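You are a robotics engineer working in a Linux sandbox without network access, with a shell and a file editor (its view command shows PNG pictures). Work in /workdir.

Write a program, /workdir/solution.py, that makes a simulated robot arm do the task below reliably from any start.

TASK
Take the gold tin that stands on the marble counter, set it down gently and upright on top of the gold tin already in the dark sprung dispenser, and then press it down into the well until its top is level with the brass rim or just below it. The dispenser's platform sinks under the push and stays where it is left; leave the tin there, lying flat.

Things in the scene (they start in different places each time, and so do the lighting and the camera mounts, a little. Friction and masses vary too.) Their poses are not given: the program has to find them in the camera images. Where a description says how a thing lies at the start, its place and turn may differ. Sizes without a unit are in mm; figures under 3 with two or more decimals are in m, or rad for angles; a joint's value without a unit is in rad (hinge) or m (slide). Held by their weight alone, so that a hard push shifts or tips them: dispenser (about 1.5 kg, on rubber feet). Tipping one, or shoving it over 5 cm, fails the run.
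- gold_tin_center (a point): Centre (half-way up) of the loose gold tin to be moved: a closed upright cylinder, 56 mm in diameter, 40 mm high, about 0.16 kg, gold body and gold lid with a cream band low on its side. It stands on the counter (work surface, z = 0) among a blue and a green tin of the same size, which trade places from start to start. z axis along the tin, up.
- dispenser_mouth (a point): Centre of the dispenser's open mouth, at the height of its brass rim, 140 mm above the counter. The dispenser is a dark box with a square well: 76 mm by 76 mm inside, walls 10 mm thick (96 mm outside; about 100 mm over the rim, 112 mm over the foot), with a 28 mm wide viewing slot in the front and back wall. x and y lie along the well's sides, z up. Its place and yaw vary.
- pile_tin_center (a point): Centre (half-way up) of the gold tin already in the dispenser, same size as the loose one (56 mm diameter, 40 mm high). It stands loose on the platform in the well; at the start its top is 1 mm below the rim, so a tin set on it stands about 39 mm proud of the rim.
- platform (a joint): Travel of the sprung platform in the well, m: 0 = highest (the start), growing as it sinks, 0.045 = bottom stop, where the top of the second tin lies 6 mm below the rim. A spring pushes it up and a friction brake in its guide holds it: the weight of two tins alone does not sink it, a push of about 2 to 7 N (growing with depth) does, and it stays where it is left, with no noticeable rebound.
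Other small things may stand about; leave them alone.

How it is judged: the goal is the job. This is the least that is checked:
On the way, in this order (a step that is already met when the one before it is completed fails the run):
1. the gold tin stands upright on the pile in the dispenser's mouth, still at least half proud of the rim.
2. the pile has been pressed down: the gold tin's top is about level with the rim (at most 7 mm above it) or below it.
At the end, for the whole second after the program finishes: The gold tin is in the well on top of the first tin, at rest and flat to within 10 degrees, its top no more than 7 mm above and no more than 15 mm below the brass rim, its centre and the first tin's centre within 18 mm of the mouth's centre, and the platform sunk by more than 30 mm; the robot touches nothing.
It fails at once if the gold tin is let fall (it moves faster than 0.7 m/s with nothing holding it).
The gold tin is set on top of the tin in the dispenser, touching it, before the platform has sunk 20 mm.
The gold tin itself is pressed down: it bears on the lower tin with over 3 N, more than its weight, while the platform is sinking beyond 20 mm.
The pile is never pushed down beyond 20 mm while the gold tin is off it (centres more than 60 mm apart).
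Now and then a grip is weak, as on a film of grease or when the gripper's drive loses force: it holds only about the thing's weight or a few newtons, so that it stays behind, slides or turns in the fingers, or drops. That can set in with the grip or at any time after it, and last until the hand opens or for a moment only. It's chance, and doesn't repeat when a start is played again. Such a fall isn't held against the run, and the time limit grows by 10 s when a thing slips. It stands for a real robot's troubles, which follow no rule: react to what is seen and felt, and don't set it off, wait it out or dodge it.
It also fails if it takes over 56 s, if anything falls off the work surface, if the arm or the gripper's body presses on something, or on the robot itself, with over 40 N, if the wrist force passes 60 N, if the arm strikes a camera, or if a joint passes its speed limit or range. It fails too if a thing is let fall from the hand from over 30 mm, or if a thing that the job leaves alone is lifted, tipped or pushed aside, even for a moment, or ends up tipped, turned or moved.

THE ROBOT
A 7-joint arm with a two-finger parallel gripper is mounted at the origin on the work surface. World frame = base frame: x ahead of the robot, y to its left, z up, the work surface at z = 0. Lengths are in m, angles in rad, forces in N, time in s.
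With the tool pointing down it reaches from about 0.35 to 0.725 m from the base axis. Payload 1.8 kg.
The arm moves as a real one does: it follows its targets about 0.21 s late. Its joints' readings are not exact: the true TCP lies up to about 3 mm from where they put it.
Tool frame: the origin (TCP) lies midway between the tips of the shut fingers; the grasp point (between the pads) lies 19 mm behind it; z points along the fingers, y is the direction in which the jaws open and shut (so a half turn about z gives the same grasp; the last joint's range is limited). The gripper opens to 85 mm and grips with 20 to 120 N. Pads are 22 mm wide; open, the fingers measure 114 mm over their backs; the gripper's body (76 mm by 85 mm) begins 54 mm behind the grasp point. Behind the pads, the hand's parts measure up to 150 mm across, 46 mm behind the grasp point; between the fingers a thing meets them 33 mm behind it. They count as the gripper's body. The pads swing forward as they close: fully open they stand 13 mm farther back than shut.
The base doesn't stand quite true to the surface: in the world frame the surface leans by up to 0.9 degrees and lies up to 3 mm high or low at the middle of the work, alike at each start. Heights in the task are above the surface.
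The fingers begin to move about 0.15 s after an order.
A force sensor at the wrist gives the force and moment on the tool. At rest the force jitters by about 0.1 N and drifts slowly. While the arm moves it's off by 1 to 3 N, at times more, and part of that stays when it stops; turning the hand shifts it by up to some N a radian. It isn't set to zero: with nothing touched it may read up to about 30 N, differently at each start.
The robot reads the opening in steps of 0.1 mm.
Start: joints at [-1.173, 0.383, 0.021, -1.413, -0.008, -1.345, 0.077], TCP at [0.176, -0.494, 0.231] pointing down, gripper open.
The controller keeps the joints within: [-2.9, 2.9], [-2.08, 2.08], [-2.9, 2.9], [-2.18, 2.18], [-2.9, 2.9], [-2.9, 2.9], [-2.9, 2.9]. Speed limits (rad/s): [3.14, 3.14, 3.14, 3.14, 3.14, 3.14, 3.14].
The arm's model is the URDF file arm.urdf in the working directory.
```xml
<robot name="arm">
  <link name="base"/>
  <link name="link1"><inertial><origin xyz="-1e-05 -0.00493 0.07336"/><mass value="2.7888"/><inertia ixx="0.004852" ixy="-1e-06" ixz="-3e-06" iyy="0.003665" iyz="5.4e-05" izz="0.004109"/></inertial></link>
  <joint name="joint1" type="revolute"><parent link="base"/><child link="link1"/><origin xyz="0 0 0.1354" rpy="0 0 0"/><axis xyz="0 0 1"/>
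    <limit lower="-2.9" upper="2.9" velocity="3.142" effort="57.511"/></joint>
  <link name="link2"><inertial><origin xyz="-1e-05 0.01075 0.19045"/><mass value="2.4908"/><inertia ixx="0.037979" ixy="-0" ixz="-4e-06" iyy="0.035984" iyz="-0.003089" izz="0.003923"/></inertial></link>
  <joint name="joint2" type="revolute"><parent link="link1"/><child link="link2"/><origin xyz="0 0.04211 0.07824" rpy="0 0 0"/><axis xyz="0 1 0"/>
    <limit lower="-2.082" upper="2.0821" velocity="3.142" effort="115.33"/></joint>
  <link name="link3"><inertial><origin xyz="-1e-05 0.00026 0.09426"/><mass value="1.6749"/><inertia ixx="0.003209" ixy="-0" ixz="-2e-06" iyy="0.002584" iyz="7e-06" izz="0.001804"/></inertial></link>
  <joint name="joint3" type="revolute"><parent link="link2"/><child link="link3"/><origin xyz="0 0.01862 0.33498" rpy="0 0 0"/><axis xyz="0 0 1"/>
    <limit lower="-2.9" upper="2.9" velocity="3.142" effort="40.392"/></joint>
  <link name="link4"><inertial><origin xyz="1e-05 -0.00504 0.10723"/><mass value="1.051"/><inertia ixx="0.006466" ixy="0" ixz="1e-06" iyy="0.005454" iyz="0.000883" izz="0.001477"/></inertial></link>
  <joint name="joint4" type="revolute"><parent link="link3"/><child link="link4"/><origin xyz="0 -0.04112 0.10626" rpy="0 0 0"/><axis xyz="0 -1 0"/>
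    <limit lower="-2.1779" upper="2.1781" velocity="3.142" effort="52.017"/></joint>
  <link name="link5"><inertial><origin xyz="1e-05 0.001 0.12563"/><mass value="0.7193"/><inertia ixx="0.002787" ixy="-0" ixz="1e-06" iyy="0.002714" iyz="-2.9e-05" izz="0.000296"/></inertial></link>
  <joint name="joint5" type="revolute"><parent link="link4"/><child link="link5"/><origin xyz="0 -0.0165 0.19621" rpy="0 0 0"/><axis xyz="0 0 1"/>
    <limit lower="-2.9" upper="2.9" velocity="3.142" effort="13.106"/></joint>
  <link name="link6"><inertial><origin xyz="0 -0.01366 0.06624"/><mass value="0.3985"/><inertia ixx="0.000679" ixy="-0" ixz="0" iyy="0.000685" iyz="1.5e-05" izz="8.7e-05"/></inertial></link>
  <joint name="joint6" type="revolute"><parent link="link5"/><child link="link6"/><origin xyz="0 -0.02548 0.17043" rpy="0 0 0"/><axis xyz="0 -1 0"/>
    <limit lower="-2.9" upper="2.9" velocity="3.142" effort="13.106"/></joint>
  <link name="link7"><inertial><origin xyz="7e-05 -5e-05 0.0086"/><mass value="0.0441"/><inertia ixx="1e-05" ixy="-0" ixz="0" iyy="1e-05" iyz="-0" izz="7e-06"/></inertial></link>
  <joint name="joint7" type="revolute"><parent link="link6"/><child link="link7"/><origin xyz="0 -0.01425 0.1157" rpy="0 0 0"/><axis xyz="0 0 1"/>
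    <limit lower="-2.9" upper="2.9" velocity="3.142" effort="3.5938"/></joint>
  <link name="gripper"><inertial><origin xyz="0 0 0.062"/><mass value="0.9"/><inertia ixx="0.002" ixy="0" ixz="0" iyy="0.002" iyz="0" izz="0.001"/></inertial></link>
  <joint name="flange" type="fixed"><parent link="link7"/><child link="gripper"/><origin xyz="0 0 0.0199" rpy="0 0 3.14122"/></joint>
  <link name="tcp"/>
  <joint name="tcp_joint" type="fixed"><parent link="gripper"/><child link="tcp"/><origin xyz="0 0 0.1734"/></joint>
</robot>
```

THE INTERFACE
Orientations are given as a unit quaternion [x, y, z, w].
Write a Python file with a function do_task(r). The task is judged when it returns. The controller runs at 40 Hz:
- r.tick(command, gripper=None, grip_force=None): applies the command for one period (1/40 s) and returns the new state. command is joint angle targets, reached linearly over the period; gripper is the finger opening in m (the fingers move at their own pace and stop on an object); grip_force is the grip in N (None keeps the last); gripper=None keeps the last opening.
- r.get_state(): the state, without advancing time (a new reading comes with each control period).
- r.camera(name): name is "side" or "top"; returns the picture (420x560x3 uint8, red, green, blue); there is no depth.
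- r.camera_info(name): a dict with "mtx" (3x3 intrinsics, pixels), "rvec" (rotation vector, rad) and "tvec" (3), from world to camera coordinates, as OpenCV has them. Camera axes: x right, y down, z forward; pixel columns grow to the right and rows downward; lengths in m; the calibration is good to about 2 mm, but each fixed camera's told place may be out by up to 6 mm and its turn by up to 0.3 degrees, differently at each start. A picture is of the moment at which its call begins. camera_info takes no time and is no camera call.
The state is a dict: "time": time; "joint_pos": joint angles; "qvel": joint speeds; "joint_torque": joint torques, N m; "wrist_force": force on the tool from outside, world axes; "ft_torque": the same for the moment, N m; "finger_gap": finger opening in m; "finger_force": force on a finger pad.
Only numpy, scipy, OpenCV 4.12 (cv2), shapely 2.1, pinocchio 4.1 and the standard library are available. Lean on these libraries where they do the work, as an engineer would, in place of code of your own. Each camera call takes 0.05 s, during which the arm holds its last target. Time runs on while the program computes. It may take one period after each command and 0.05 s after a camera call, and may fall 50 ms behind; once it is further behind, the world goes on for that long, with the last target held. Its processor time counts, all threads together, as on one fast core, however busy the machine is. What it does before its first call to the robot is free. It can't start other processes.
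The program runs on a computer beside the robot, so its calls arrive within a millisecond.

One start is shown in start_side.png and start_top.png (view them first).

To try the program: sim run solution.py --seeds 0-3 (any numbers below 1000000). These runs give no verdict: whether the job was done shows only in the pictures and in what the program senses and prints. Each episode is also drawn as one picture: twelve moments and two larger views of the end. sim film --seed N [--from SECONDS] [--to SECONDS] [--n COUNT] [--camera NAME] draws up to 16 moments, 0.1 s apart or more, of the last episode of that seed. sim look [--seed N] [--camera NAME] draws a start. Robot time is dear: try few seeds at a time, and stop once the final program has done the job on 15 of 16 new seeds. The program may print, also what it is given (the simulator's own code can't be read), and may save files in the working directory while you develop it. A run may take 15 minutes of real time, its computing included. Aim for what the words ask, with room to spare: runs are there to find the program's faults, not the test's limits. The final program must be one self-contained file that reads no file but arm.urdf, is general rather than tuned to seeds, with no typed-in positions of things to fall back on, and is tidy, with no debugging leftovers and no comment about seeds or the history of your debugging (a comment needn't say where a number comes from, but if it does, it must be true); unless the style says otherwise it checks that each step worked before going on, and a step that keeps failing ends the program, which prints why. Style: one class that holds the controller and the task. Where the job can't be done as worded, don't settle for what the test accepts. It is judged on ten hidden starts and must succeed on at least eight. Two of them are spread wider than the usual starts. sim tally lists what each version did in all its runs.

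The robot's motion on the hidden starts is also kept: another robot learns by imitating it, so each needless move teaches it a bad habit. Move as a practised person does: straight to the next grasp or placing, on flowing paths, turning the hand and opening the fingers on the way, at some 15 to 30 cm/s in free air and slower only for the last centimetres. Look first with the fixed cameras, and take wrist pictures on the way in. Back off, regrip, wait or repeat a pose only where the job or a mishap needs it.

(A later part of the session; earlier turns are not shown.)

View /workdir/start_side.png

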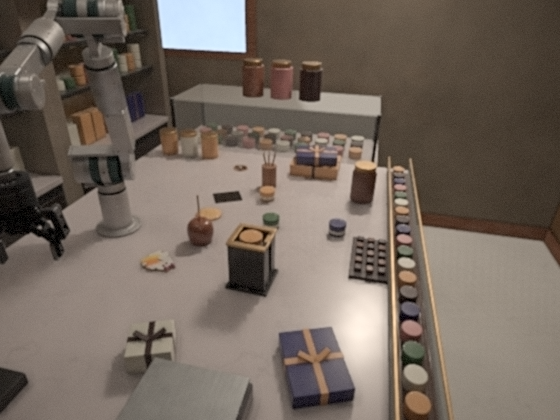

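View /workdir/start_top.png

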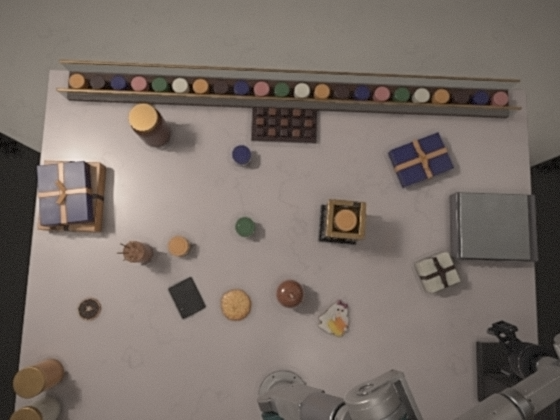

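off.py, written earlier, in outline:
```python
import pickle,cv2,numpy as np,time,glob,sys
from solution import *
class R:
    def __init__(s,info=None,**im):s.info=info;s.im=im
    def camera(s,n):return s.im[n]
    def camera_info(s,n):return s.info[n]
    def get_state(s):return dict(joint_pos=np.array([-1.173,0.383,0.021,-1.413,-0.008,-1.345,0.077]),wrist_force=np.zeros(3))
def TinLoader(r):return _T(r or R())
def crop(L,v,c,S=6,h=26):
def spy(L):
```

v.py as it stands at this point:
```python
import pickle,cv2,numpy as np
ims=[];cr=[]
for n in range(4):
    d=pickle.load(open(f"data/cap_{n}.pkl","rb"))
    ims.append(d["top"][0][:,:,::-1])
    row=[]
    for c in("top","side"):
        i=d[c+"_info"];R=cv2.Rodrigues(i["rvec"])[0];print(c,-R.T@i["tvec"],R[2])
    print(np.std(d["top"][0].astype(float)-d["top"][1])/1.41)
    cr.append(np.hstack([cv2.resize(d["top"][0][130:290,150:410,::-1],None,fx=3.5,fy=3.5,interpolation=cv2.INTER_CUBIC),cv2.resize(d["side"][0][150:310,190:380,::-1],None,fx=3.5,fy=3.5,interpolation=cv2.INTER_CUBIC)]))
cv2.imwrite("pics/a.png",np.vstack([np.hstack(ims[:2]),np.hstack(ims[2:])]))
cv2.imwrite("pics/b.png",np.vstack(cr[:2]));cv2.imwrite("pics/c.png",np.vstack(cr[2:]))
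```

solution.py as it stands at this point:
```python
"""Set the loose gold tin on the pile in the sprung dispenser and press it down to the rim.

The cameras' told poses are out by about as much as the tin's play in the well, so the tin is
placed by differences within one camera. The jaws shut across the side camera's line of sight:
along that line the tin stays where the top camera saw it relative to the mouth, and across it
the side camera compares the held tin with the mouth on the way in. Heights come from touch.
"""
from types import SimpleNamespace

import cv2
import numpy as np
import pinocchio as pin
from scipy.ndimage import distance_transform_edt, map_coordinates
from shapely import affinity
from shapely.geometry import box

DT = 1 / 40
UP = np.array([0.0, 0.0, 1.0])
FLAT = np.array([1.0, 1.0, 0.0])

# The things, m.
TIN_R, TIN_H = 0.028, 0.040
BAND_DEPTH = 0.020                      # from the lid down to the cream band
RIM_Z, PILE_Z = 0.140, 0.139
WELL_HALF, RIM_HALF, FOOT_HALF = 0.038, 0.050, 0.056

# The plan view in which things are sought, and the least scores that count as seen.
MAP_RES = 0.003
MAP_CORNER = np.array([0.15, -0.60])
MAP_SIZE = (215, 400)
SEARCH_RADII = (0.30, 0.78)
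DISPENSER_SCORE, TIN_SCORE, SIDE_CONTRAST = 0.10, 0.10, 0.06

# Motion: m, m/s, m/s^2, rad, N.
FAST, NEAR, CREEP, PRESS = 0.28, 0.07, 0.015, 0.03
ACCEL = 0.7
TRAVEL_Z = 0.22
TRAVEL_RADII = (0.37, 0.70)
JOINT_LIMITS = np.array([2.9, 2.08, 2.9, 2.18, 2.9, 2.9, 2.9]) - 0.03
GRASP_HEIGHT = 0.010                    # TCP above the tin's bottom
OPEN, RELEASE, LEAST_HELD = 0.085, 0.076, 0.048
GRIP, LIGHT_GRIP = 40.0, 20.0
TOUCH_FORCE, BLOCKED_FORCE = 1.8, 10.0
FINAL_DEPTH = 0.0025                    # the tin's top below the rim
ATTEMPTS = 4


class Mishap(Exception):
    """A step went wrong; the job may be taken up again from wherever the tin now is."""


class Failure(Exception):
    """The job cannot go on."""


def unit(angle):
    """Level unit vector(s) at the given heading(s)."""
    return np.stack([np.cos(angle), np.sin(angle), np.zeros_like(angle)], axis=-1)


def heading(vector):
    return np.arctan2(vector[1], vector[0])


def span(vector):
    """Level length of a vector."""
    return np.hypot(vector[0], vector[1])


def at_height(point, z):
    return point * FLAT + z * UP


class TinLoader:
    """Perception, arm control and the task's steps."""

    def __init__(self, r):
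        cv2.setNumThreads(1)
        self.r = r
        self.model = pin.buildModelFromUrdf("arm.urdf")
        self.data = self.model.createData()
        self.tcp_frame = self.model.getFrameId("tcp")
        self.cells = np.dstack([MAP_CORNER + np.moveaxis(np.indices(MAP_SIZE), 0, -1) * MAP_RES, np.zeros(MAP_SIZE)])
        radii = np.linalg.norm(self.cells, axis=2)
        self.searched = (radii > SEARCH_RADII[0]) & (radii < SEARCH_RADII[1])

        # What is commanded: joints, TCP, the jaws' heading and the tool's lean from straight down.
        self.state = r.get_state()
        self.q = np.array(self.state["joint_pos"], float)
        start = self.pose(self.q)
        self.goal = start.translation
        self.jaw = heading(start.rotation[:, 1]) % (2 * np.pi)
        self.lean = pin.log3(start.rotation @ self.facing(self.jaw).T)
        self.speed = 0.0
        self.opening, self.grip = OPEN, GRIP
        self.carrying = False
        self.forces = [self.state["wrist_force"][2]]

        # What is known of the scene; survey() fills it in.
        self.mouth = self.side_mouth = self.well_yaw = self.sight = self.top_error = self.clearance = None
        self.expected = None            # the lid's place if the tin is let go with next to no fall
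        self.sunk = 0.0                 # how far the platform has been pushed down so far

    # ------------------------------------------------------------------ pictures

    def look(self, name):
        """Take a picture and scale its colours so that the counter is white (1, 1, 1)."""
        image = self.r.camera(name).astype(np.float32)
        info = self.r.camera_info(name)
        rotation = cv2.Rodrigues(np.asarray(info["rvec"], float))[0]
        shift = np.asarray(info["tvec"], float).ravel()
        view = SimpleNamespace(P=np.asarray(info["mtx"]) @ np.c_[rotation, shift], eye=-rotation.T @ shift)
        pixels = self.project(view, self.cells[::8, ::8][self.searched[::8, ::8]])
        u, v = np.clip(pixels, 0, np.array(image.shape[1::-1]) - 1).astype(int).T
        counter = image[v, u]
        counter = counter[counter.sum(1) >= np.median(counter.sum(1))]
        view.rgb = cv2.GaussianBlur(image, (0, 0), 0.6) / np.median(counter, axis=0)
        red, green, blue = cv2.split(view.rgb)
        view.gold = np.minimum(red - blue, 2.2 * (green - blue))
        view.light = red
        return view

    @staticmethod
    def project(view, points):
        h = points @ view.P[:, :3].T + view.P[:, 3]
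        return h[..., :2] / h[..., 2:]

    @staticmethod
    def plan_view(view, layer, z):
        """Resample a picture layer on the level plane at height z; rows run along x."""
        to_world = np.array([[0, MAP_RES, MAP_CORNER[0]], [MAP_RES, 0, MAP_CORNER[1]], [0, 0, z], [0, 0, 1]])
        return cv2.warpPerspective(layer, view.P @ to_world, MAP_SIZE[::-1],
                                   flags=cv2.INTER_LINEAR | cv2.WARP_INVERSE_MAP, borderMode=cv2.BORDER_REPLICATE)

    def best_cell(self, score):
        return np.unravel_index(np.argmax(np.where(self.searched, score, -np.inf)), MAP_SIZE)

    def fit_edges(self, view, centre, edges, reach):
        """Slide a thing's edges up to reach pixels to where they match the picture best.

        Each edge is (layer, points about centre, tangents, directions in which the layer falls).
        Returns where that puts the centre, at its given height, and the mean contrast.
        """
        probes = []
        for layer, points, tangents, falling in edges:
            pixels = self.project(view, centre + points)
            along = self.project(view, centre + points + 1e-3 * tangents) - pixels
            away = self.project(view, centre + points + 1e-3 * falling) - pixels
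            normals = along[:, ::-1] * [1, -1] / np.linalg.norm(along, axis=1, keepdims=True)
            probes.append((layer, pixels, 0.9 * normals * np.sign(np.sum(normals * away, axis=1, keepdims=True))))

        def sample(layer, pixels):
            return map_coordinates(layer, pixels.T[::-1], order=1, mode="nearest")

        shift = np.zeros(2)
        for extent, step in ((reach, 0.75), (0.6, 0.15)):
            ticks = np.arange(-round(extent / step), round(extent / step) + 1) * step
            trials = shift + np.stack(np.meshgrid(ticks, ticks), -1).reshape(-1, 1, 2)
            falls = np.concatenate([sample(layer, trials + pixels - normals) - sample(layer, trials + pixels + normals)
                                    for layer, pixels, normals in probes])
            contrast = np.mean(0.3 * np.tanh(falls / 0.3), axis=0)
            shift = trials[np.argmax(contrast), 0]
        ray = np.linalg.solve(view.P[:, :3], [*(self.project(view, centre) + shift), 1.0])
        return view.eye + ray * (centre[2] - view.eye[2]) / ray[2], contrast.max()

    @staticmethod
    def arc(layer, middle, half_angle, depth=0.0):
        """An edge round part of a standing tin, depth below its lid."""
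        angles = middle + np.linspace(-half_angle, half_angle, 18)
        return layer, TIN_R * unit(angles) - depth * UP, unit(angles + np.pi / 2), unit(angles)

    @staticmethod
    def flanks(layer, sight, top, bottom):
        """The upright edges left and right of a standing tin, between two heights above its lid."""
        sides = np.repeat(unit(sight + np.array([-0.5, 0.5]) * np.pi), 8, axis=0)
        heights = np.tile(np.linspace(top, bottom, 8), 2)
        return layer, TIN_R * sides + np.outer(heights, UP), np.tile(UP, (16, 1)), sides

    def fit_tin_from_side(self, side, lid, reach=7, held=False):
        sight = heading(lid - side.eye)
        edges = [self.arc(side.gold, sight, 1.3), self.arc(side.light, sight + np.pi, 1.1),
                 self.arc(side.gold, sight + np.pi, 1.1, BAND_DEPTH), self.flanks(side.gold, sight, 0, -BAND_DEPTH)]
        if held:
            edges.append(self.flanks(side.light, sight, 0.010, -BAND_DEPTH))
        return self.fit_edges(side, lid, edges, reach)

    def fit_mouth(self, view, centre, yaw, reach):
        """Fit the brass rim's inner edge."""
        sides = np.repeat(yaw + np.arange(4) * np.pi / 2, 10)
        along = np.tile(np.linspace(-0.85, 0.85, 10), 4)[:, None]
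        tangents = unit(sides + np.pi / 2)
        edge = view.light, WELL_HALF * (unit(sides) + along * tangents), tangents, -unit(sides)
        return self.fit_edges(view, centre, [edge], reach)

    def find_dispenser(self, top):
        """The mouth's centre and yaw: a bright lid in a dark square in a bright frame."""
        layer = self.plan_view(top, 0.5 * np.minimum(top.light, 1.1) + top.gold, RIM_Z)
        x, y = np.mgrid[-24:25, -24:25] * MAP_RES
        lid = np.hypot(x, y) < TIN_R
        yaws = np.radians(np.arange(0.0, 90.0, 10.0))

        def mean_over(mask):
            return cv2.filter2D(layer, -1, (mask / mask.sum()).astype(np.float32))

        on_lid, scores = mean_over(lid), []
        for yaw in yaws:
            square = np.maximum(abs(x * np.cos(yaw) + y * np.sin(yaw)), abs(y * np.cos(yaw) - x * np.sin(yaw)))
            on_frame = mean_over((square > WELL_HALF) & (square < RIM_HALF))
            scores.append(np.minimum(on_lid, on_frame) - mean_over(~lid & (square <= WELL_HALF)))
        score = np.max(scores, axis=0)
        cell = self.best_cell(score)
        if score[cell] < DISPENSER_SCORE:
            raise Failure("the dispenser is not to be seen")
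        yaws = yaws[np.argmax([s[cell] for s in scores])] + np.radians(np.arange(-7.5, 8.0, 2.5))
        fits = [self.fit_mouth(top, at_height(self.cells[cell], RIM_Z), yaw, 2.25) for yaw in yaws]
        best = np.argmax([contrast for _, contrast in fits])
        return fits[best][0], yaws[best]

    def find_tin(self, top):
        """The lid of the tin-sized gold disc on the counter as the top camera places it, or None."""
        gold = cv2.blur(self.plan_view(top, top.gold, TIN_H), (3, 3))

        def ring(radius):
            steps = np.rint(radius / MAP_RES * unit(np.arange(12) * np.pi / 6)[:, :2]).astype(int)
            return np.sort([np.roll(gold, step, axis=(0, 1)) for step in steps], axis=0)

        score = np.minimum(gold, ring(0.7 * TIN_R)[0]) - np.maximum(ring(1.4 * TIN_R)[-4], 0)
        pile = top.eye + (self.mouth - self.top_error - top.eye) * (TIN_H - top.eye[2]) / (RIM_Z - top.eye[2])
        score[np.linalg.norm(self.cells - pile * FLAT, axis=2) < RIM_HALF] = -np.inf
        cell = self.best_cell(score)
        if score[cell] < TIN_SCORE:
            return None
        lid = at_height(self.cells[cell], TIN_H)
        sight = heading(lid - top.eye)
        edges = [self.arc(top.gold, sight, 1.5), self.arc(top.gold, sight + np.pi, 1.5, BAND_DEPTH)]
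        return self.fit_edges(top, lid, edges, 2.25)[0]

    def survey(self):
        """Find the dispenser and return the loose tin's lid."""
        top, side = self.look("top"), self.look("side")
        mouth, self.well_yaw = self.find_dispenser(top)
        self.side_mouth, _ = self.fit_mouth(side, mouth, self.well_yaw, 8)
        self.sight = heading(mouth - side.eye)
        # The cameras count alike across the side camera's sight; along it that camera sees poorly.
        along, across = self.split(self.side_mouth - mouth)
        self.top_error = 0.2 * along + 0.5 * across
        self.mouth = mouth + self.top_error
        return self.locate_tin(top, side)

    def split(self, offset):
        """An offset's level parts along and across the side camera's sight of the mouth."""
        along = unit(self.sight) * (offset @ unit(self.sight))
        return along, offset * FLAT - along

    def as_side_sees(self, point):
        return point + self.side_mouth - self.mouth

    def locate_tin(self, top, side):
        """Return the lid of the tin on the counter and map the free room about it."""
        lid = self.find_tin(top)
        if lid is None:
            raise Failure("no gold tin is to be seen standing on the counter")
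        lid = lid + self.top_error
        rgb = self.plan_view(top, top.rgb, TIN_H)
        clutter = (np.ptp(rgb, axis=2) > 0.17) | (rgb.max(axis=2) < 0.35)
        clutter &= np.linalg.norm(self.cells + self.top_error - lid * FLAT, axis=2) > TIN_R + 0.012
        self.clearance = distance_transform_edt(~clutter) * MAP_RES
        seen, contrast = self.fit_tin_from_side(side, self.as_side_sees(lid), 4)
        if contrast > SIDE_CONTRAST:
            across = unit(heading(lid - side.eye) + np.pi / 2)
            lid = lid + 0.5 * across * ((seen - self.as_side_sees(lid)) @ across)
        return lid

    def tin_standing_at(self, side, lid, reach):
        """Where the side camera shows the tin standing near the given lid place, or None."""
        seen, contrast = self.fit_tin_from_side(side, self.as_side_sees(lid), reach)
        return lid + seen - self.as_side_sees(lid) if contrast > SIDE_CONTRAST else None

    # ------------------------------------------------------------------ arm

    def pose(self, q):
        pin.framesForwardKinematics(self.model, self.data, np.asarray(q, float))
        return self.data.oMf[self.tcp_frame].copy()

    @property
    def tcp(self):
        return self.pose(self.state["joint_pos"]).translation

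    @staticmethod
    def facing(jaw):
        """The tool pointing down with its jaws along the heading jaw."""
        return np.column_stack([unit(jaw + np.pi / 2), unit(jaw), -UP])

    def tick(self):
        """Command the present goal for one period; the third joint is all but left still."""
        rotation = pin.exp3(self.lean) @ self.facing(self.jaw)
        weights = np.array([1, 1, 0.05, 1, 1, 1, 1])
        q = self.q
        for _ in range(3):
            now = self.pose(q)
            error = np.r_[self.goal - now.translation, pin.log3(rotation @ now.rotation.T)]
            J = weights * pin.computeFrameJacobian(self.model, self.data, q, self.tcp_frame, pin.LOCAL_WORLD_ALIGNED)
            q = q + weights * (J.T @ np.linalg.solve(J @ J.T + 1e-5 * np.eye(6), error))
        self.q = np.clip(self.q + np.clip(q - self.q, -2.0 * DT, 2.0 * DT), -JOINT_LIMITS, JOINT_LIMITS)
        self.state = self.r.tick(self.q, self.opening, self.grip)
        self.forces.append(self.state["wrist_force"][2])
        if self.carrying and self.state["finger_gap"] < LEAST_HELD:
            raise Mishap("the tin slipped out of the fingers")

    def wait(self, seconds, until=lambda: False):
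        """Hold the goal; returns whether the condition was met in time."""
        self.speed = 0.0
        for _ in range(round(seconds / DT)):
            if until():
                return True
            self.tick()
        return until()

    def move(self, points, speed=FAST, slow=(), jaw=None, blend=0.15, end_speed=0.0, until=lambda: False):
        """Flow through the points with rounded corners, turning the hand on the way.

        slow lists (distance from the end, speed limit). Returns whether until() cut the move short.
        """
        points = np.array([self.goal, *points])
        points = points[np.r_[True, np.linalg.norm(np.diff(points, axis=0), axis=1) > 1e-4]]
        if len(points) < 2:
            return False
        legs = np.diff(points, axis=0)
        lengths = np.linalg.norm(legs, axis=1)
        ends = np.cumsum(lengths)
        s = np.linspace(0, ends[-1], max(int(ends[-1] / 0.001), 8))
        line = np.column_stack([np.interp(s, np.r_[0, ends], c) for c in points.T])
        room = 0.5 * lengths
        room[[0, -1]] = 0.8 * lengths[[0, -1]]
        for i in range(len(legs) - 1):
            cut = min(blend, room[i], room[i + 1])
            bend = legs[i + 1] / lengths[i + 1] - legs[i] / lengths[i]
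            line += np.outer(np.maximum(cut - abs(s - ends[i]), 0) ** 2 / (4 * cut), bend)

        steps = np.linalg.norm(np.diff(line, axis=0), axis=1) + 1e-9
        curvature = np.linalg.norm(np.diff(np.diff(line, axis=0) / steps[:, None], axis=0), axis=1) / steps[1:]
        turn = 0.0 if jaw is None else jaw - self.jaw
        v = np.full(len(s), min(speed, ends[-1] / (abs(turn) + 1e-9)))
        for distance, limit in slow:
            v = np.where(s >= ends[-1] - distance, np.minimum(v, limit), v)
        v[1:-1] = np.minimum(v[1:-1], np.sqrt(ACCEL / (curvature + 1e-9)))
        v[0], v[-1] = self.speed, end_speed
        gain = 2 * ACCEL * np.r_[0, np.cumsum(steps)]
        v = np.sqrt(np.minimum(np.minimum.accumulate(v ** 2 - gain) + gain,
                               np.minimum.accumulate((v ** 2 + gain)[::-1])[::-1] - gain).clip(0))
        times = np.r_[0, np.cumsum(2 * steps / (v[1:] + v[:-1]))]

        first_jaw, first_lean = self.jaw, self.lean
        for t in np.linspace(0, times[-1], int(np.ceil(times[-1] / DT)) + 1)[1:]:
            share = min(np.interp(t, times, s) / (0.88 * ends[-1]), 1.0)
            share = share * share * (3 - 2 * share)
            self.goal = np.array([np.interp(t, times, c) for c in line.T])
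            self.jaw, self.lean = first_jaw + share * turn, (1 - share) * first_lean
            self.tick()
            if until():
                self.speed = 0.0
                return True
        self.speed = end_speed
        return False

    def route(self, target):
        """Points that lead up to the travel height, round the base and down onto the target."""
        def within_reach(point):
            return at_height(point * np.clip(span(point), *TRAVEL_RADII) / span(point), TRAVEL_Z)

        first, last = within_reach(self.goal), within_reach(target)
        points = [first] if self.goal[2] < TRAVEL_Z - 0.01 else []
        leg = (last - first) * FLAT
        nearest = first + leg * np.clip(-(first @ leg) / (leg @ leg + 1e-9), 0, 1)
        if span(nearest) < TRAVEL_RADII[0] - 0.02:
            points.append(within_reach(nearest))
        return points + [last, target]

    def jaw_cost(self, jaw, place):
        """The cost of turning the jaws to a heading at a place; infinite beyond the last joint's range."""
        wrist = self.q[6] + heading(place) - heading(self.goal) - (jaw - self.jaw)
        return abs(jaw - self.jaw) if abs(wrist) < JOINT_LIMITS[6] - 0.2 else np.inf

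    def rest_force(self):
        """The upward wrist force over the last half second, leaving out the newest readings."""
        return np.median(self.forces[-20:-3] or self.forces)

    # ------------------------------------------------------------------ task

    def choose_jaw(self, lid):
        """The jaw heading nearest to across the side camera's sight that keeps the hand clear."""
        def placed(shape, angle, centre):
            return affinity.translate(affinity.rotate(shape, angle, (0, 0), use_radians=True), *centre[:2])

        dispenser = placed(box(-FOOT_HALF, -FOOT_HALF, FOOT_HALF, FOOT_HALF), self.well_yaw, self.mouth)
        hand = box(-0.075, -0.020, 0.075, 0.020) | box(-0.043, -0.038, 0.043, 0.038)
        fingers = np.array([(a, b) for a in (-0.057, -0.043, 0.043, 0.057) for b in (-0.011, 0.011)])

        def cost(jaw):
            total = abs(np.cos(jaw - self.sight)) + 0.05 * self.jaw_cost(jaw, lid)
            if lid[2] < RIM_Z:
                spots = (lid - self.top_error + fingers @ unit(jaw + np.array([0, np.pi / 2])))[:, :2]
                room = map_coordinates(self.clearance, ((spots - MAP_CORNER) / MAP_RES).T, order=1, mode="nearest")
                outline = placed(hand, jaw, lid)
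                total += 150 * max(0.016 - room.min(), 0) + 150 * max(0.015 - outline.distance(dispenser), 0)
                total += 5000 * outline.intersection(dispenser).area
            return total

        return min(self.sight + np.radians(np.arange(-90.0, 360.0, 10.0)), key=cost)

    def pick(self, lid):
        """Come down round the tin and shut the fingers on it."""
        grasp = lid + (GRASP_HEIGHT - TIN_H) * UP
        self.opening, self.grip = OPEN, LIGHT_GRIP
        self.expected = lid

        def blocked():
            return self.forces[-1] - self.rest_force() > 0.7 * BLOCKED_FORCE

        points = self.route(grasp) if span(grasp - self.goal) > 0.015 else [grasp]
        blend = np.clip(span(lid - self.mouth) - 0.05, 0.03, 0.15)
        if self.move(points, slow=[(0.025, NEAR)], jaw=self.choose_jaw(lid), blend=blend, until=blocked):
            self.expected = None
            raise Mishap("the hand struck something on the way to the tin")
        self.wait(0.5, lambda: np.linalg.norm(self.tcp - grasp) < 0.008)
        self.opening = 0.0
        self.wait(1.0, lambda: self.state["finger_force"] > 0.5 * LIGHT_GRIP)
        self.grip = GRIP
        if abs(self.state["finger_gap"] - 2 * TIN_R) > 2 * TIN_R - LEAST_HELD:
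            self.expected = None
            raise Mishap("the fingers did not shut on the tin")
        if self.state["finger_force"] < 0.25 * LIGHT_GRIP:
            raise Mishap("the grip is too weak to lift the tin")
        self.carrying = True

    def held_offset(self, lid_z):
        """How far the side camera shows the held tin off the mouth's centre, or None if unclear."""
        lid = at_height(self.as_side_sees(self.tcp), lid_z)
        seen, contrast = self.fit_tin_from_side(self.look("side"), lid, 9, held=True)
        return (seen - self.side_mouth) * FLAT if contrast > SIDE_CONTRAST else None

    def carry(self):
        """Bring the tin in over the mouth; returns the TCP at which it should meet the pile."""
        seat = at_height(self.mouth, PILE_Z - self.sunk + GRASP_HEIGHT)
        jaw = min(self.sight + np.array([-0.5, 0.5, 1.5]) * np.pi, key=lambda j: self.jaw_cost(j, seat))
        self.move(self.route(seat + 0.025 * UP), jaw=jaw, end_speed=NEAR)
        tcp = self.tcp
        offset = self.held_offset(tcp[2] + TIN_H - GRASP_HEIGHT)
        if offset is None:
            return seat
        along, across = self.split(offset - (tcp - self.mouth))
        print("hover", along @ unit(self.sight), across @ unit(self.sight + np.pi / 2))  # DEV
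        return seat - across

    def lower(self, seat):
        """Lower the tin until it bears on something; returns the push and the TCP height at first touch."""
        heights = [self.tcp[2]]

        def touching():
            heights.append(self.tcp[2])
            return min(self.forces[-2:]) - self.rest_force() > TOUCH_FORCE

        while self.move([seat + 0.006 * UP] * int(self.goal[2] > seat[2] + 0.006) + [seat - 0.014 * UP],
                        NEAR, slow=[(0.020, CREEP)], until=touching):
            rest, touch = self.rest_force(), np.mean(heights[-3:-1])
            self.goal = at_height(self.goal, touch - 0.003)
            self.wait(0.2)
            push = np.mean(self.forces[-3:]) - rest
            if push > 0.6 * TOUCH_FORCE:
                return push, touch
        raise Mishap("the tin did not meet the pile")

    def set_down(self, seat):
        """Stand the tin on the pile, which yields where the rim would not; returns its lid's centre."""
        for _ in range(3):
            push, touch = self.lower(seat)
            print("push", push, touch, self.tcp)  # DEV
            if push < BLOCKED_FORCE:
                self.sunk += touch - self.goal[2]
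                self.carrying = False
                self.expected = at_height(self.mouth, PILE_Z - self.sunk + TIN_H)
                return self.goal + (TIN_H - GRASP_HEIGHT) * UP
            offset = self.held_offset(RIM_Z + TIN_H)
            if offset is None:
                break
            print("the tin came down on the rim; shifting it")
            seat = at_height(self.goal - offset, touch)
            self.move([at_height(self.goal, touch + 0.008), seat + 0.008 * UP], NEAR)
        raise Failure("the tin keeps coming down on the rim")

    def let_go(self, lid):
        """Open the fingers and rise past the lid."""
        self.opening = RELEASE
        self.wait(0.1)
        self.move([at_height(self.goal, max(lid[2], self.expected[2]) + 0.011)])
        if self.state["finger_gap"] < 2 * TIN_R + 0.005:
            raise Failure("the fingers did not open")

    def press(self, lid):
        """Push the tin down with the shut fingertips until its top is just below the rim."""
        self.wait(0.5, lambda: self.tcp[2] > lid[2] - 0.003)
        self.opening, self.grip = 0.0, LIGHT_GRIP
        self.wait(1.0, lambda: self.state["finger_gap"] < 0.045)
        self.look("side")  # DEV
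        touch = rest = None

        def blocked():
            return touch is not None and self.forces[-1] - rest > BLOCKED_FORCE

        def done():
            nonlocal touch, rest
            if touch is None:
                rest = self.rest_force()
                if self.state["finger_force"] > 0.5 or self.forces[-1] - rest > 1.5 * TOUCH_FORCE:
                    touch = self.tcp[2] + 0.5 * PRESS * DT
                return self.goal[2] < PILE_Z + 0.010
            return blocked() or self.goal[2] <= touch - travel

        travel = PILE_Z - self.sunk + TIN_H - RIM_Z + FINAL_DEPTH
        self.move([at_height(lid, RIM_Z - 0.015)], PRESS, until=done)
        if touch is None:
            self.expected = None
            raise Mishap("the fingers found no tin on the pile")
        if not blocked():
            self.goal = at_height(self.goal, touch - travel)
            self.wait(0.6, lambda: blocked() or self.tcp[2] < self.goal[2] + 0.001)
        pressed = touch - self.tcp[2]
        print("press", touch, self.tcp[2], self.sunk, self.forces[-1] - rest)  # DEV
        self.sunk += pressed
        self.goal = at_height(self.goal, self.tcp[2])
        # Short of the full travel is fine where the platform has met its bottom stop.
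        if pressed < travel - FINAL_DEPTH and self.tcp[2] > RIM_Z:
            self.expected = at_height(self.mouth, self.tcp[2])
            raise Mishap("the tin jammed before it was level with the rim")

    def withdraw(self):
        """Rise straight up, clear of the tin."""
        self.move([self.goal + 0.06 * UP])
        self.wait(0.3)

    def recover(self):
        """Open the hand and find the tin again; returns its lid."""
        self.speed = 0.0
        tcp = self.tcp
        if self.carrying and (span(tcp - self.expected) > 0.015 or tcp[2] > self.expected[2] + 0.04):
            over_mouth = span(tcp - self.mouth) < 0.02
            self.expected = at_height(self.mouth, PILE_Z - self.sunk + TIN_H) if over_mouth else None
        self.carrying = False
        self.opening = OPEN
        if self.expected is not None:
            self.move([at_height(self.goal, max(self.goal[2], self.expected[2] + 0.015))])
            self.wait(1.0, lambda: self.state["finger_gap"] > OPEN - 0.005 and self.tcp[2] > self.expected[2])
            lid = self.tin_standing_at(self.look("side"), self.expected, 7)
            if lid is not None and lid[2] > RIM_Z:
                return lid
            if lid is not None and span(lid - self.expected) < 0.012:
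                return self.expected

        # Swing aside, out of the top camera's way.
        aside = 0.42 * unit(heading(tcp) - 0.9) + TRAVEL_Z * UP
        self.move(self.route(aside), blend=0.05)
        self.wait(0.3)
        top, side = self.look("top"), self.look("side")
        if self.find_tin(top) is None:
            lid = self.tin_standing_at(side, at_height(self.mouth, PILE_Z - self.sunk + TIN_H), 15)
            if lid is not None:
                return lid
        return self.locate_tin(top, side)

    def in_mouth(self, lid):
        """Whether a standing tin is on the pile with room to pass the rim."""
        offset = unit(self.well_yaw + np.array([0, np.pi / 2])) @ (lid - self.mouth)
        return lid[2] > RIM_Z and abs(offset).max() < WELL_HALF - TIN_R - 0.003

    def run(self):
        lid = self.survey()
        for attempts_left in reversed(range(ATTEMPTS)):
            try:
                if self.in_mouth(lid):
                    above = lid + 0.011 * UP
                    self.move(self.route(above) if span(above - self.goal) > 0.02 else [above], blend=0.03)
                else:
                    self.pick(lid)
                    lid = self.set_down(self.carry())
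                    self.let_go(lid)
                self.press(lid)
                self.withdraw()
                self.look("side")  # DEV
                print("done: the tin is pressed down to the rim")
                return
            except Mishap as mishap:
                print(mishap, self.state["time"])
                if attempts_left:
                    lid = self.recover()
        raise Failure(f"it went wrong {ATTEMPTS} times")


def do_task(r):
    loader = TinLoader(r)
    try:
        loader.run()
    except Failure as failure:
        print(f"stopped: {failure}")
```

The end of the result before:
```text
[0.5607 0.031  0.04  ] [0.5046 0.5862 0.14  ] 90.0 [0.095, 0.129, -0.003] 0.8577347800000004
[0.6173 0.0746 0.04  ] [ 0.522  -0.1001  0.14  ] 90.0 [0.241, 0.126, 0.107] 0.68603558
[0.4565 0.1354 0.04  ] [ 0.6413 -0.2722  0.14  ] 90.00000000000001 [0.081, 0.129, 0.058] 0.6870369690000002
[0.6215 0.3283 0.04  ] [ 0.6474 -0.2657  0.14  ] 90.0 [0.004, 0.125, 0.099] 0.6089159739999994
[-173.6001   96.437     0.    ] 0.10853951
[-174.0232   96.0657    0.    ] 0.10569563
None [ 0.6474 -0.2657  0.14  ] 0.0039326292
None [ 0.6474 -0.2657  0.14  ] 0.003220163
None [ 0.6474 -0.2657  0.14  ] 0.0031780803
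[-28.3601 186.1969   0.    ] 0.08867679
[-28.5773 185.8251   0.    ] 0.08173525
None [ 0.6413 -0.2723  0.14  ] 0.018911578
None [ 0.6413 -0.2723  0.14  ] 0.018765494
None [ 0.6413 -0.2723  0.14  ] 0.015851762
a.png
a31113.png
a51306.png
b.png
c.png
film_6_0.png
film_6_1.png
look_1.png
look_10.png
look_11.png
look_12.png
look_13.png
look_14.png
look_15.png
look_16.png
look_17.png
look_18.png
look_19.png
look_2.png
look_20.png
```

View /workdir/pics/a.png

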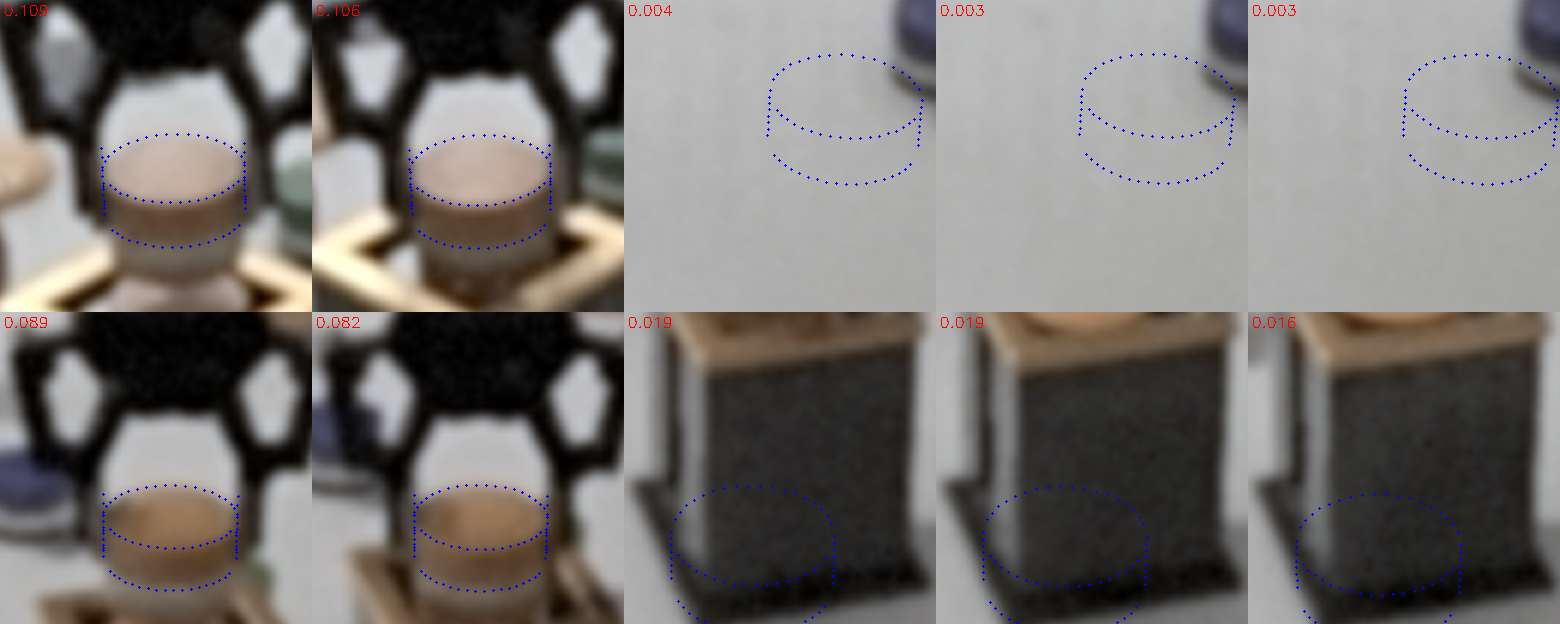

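```bash
cd /workdir; python - <<'E'
import re
s=open("solution.py").read()
a=s.index("    def find_dispenser");b=s.index("    def find_tin")
s=s[:a]+'''    def find_dispenser(self, top):
        """The mouth's centre and yaw: the pile's bright lid, a dark gap round it and a square rim."""
        light = cv2.blur(self.plan_view(top, np.minimum(top.light, 1.1), RIM_Z), (2, 2), anchor=(0, 0))
        score = (np.minimum(self.ring(light, 0.7 * TIN_R)[0], self.ring(light, WELL_HALF + 0.009)[3])
                 - self.ring(light, TIN_R + 0.005)[6])
        fits = []
        for _ in range(3):
            place = self.cells[self.best_cell(score)]
            score[np.linalg.norm(self.cells - place, axis=2) < RIM_HALF] = -np.inf
            pile, lid_contrast = self.fit_edges(top, at_height(place, RIM_Z), [self.arc(top.light, 0, 0.95 * np.pi)], 2.25)
            fits.append((lid_contrast, pile))
        lid_contrast, pile = max(fits, key=lambda fit: fit[0])
        (mouth, contrast), yaw = max(((self.fit_mouth(top, pile, yaw, 3), yaw) for yaw in np.radians(np.arange(0, 90, 4.5))),
                                     key=lambda fit: fit[0][1])
        self.dbg = sorted(f[0] for f in fits)[::-1], contrast  # DEV
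        if min(lid_contrast, contrast) < DISPENSER_SCORE:
            raise Failure("the dispenser is not to be seen")
        return mouth, yaw

'''+s[b:]
s=s.replace('''light = cv2.blur(self.plan_view(top, np.minimum(top.light, 1.1), RIM_Z), (2, 2), anchor=(0, 0))''','''light = self.plan_view(top, np.minimum(top.light, 1.1), RIM_Z)''')
s=s.replace('''

        def ring(radius):
            steps = np.rint(radius / MAP_RES * unit(np.arange(12) * np.pi / 6)[:, :2]).astype(int)
            return np.sort([np.roll(gold, step, axis=(0, 1)) for step in steps], axis=0)

        score = np.minimum(gold, ring(0.7 * TIN_R)[0]) - np.maximum(ring(1.4 * TIN_R)[-4], 0)''','''
        score = np.minimum(gold, self.ring(gold, 0.7 * TIN_R)[0]) - np.maximum(self.ring(gold, 1.4 * TIN_R)[8], 0)''')
s=s.replace('''    def best_cell(''','''    @staticmethod
    def ring(plan, radius):
        """For every cell of a plan view, twelve values on a circle about it, lowest first."""
        steps = np.rint(radius / MAP_RES * unit(np.arange(12) * np.pi / 6)[:, :2]).astype(int)
        return np.sort([np.roll(plan, step, axis=(0, 1)) for step in steps], axis=0)

    def best_cell(''')
s=s.replace("        if score[cell] < TIN_SCORE:","        self.dbg2 = score[cell], np.max(np.where(self.searched & (np.linalg.norm(self.cells - self.cells[cell], axis=2) > .04), score, -1))  # DEV\n        if score[cell] < TIN_SCORE:")
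open("solution.py","w").write(s)
E
cat > looks.py <<'E'
from off import *
d=pickle.load(open("data/cap_2.pkl","rb"));info={n:d[n+"_info"] for n in("top","side")}
tiles=[]
for f in sorted(glob.glob("pics/look_*.png"),key=lambda f:int(f[10:-4]))[3:]:
    im=cv2.imread(f);L=TinLoader(R(info,top=im[:,:,::-1]));top=L.look("top")
    try:
        L.mouth,y=L.find_dispenser(top);L.top_error=np.zeros(3);t=L.find_tin(top)
    except Failure as e:print(f,e,L.dbg);continue
    print(f,np.array(L.dbg[0]),round(float(L.dbg[1]),3),np.array(L.dbg2),L.mouth[:2],t[:2],round(span(t-L.mouth),3))
    cv2.circle(im,tuple(L.project(top,t).astype(int).tolist()),13,(0,0,255))
    cv2.polylines(im,[L.project(top,L.mouth+.085*unit(y+np.pi/4+np.arange(4)*np.pi/2)).astype(np.int32)],1,(0,255,0))
    tiles.append(im[110:310,130:450])
while len(tiles)%5:tiles.append(tiles[0]*0)
cv2.imwrite("pics/b.png",np.vstack([np.hstack(tiles[i:i+5]) for i in range(0,len(tiles),5)]))
E
python looks.py; python off.py
```

View /workdir/pics/b.png

```text
pics/look_4.png [0.2089 0.0783 0.0612] 0.212 [0.2946 0.1006] [ 0.5927 -0.2206] [0.58   0.2838] 0.505
pics/look_5.png [0.2475 0.1153 0.0535] 0.244 [0.2935 0.099 ] [ 0.5156 -0.1942] [0.4235 0.2071] 0.412
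pics/look_6.png [0.229  0.0906 0.0567] 0.265 [0.2827 0.1022] [ 0.4452 -0.1555] [0.6053 0.1989] 0.389
pics/look_7.png [0.2309 0.0745 0.0714] 0.22 [0.3279 0.1404] [ 0.5503 -0.2432] [0.4317 0.3966] 0.651
pics/look_8.png [0.224  0.1113 0.0615] 0.237 [0.3578 0.1138] [ 0.597  -0.1369] [0.4655 0.0994] 0.27
pics/look_9.png [0.23   0.0862 0.0808] 0.236 [0.3376 0.1137] [ 0.5919 -0.0896] [ 0.4248 -0.009 ] 0.186
pics/look_10.png [0.2339 0.0903 0.0296] 0.156 [0.3524 0.1567] [ 0.5306 -0.156 ] [0.6388 0.0925] 0.271
pics/look_11.png [0.1876 0.0761 0.0573] 0.135 [0.3205 0.1416] [ 0.5961 -0.155 ] [0.4419 0.1003] 0.298
pics/look_12.png [0.2075 0.0706 0.0255] 0.233 [0.3224 0.1188] [ 0.6445 -0.259 ] [ 0.6459 -0.003 ] 0.256
pics/look_13.png [0.2536 0.0847 0.0588] 0.255 [0.3464 0.1163] [ 0.6057 -0.0239] [0.6579 0.1985] 0.228
pics/look_14.png [0.2353 0.0775 0.0566] 0.27 [0.2986 0.0775] [ 0.4846 -0.1829] [0.45   0.3913] 0.575
pics/look_15.png [0.2341 0.1246 0.0523] 0.203 [0.2952 0.0833] [ 0.4783 -0.1966] [0.6002 0.0698] 0.293
pics/look_16.png [0.2222 0.0626 0.0118] 0.161 [0.3252 0.1268] [ 0.542  -0.1412] [0.4496 0.3725] 0.522
pics/look_17.png [0.2258 0.0991 0.047 ] 0.201 [0.2791 0.0978] [ 0.4195 -0.2432] [0.6448 0.1038] 0.414
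pics/look_18.png [0.2284 0.0727 0.0601] 0.187 [0.3164 0.1154] [ 0.5207 -0.2857] [0.4762 0.1187] 0.407
pics/look_19.png [0.2137 0.084  0.0647] 0.255 [0.3156 0.1205] [ 0.6563 -0.0928] [0.4414 0.0364] 0.251
pics/look_20.png [0.1928 0.0606 0.0469] 0.167 [0.2845 0.1022] [ 0.5619 -0.0869] [0.6578 0.2989] 0.398
pics/look_21.png [0.2443 0.0901 0.0895] 0.24 [0.358  0.0995] [ 0.5456 -0.001 ] [0.6513 0.1444] 0.18
pics/look_22.png [0.2267 0.0726 0.062 ] 0.177 [0.3396 0.1112] [ 0.6257 -0.0054] [0.4903 0.162 ] 0.215
pics/look_23.png [0.2331 0.0807 0.0092] 0.226 [0.3367 0.0932] [ 0.5911 -0.2457] [0.3845 0.1839] 0.477
pics/look_24.png [0.252  0.1156 0.0995] 0.259 [0.3365 0.14  ] [ 0.6082 -0.1194] [0.5624 0.2104] 0.333
pics/look_25.png [0.2388 0.0054 0.0049] 0.166 [0.2759 0.0785] [ 0.4821 -0.1254] [0.6588 0.0891] 0.278
pics/look_26.png [0.2302 0.0608 0.0588] 0.172 [0.2879 0.1184] [ 0.4808 -0.1779] [0.4311 0.1136] 0.296
pics/look_27.png [0.2117 0.1011 0.0571] 0.184 [0.3288 0.1311] [ 0.5387 -0.3169] [0.4247 0.1736] 0.504
pics/look_28.png [0.2474 0.019  0.0032] 0.224 [0.2834 0.0703] [ 0.4805 -0.0276] [0.6279 0.1255] 0.213
pics/look_29.png [0.193  0.0546 0.0097] 0.141 [0.2559 0.0829] [ 0.7029 -0.1827] [ 0.5053 -0.054 ] 0.236
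pics/look_30.png [0.2533 0.0552 0.0081] 0.216 [0.2829 0.1527] [ 0.4577 -0.0678] [0.7124 0.1606] 0.342
pics/look_31.png [0.2377 0.0787 0.0552] 0.201 [0.3079 0.091 ] [ 0.5165 -0.2025] [0.5748 0.2225] 0.429
pics/look_32.png [0.2373 0.0722 0.0622] 0.223 [0.31   0.0956] [ 0.6771 -0.2662] [0.6125 0.3344] 0.604
pics/look_33.png [0.2477 0.082  0.0562] 0.215 [0.3586 0.1264] [ 0.5889 -0.0915] [ 0.4608 -0.0326] 0.141
pics/look_34.png [0.2232 0.076  0.0444] 0.171 [0.3449 0.1364] [ 0.5461 -0.1291] [0.4269 0.1689] 0.321
pics/look_35.png [0.2584 0.0668 0.0474] 0.242 [0.2727 0.0916] [ 0.4448 -0.1457] [0.4929 0.1728] 0.322
pics/look_36.png [0.2459 0.0761 0.0152] 0.23 [0.298  0.1475] [ 0.388  -0.1193] [0.5619 0.3768] 0.526
pics/look_37.png [0.2216 0.091  0.008 ] 0.164 [0.2689 0.0816] [ 0.5515 -0.1849] [0.4214 0.3957] 0.595
pics/look_38.png [0.2578 0.0717 0.03  ] 0.245 [0.3574 0.1237] [ 0.5768 -0.172 ] [0.381  0.2177] 0.436
pics/look_39.png [0.2249 0.087  0.068 ] 0.189 [0.3097 0.1044] [ 0.4388 -0.2889] [0.5723 0.2912] 0.595
pics/look_40.png [0.2228 0.0802 0.0576] 0.197 [0.3373 0.136 ] [ 0.5134 -0.2272] [0.4273 0.1976] 0.433
pics/look_41.png [0.2433 0.0625 0.056 ] 0.209 [0.3262 0.1421] [ 0.5558 -0.192 ] [ 0.4705 -0.0253] 0.187
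pics/look_42.png [0.2055 0.0567 0.0108] 0.123 [0.2779 0.1193] [ 0.6253 -0.1106] [0.474  0.1371] 0.29
pics/look_43.png [0.2159 0.0574 0.0308] 0.187 [0.3142 0.1187] [ 0.5156 -0.1933] [0.5689 0.4301] 0.626
[0.553  0.0471 0.04  ] [ 0.5731 -0.3107  0.14  ] 90.00000000000001 [0.175, 0.129, 0.103] 0.44221152099999994
[0.6174 0.0745 0.04  ] [ 0.5222 -0.0998  0.14  ] 89.99999999999999 [0.243, 0.126, 0.107] 0.38174438999999993
[0.4632 0.1275 0.04  ] [ 0.6026 -0.0491  0.14  ] 89.99999999999999 [0.14, 0.129, 0.097] 0.3891124610000003
[0.6215 0.326  0.04  ] [ 0.4664 -0.1642  0.14  ] 90.0 [0.256, 0.125, 0.098] 0.4228551039999999
[2.4273 3.6619 0.    ] 0.10818522
[2.0639 3.023  0.    ] 0.105235696
[ 0.4699 -0.1634  0.176 ] [ 0.4664 -0.1642  0.14  ] 0.089055866
None [ 0.4664 -0.1642  0.14  ] 0.054841857
None [ 0.4664 -0.1642  0.14  ] 0.056497797
[ 0.6505 -2.5043  0.    ] 0.08756645
[ 0.7599 -2.9522  0.    ] 0.08158147
[ 0.6039 -0.0489  0.176 ] [ 0.6028 -0.0491  0.14  ] 0.088694826
[ 0.611  -0.1177  0.176 ] [ 0.6028 -0.0491  0.14  ] 0.077313185
[ 0.6107 -0.1128  0.176 ] [ 0.6028 -0.0491  0.14  ] 0.08288524
```

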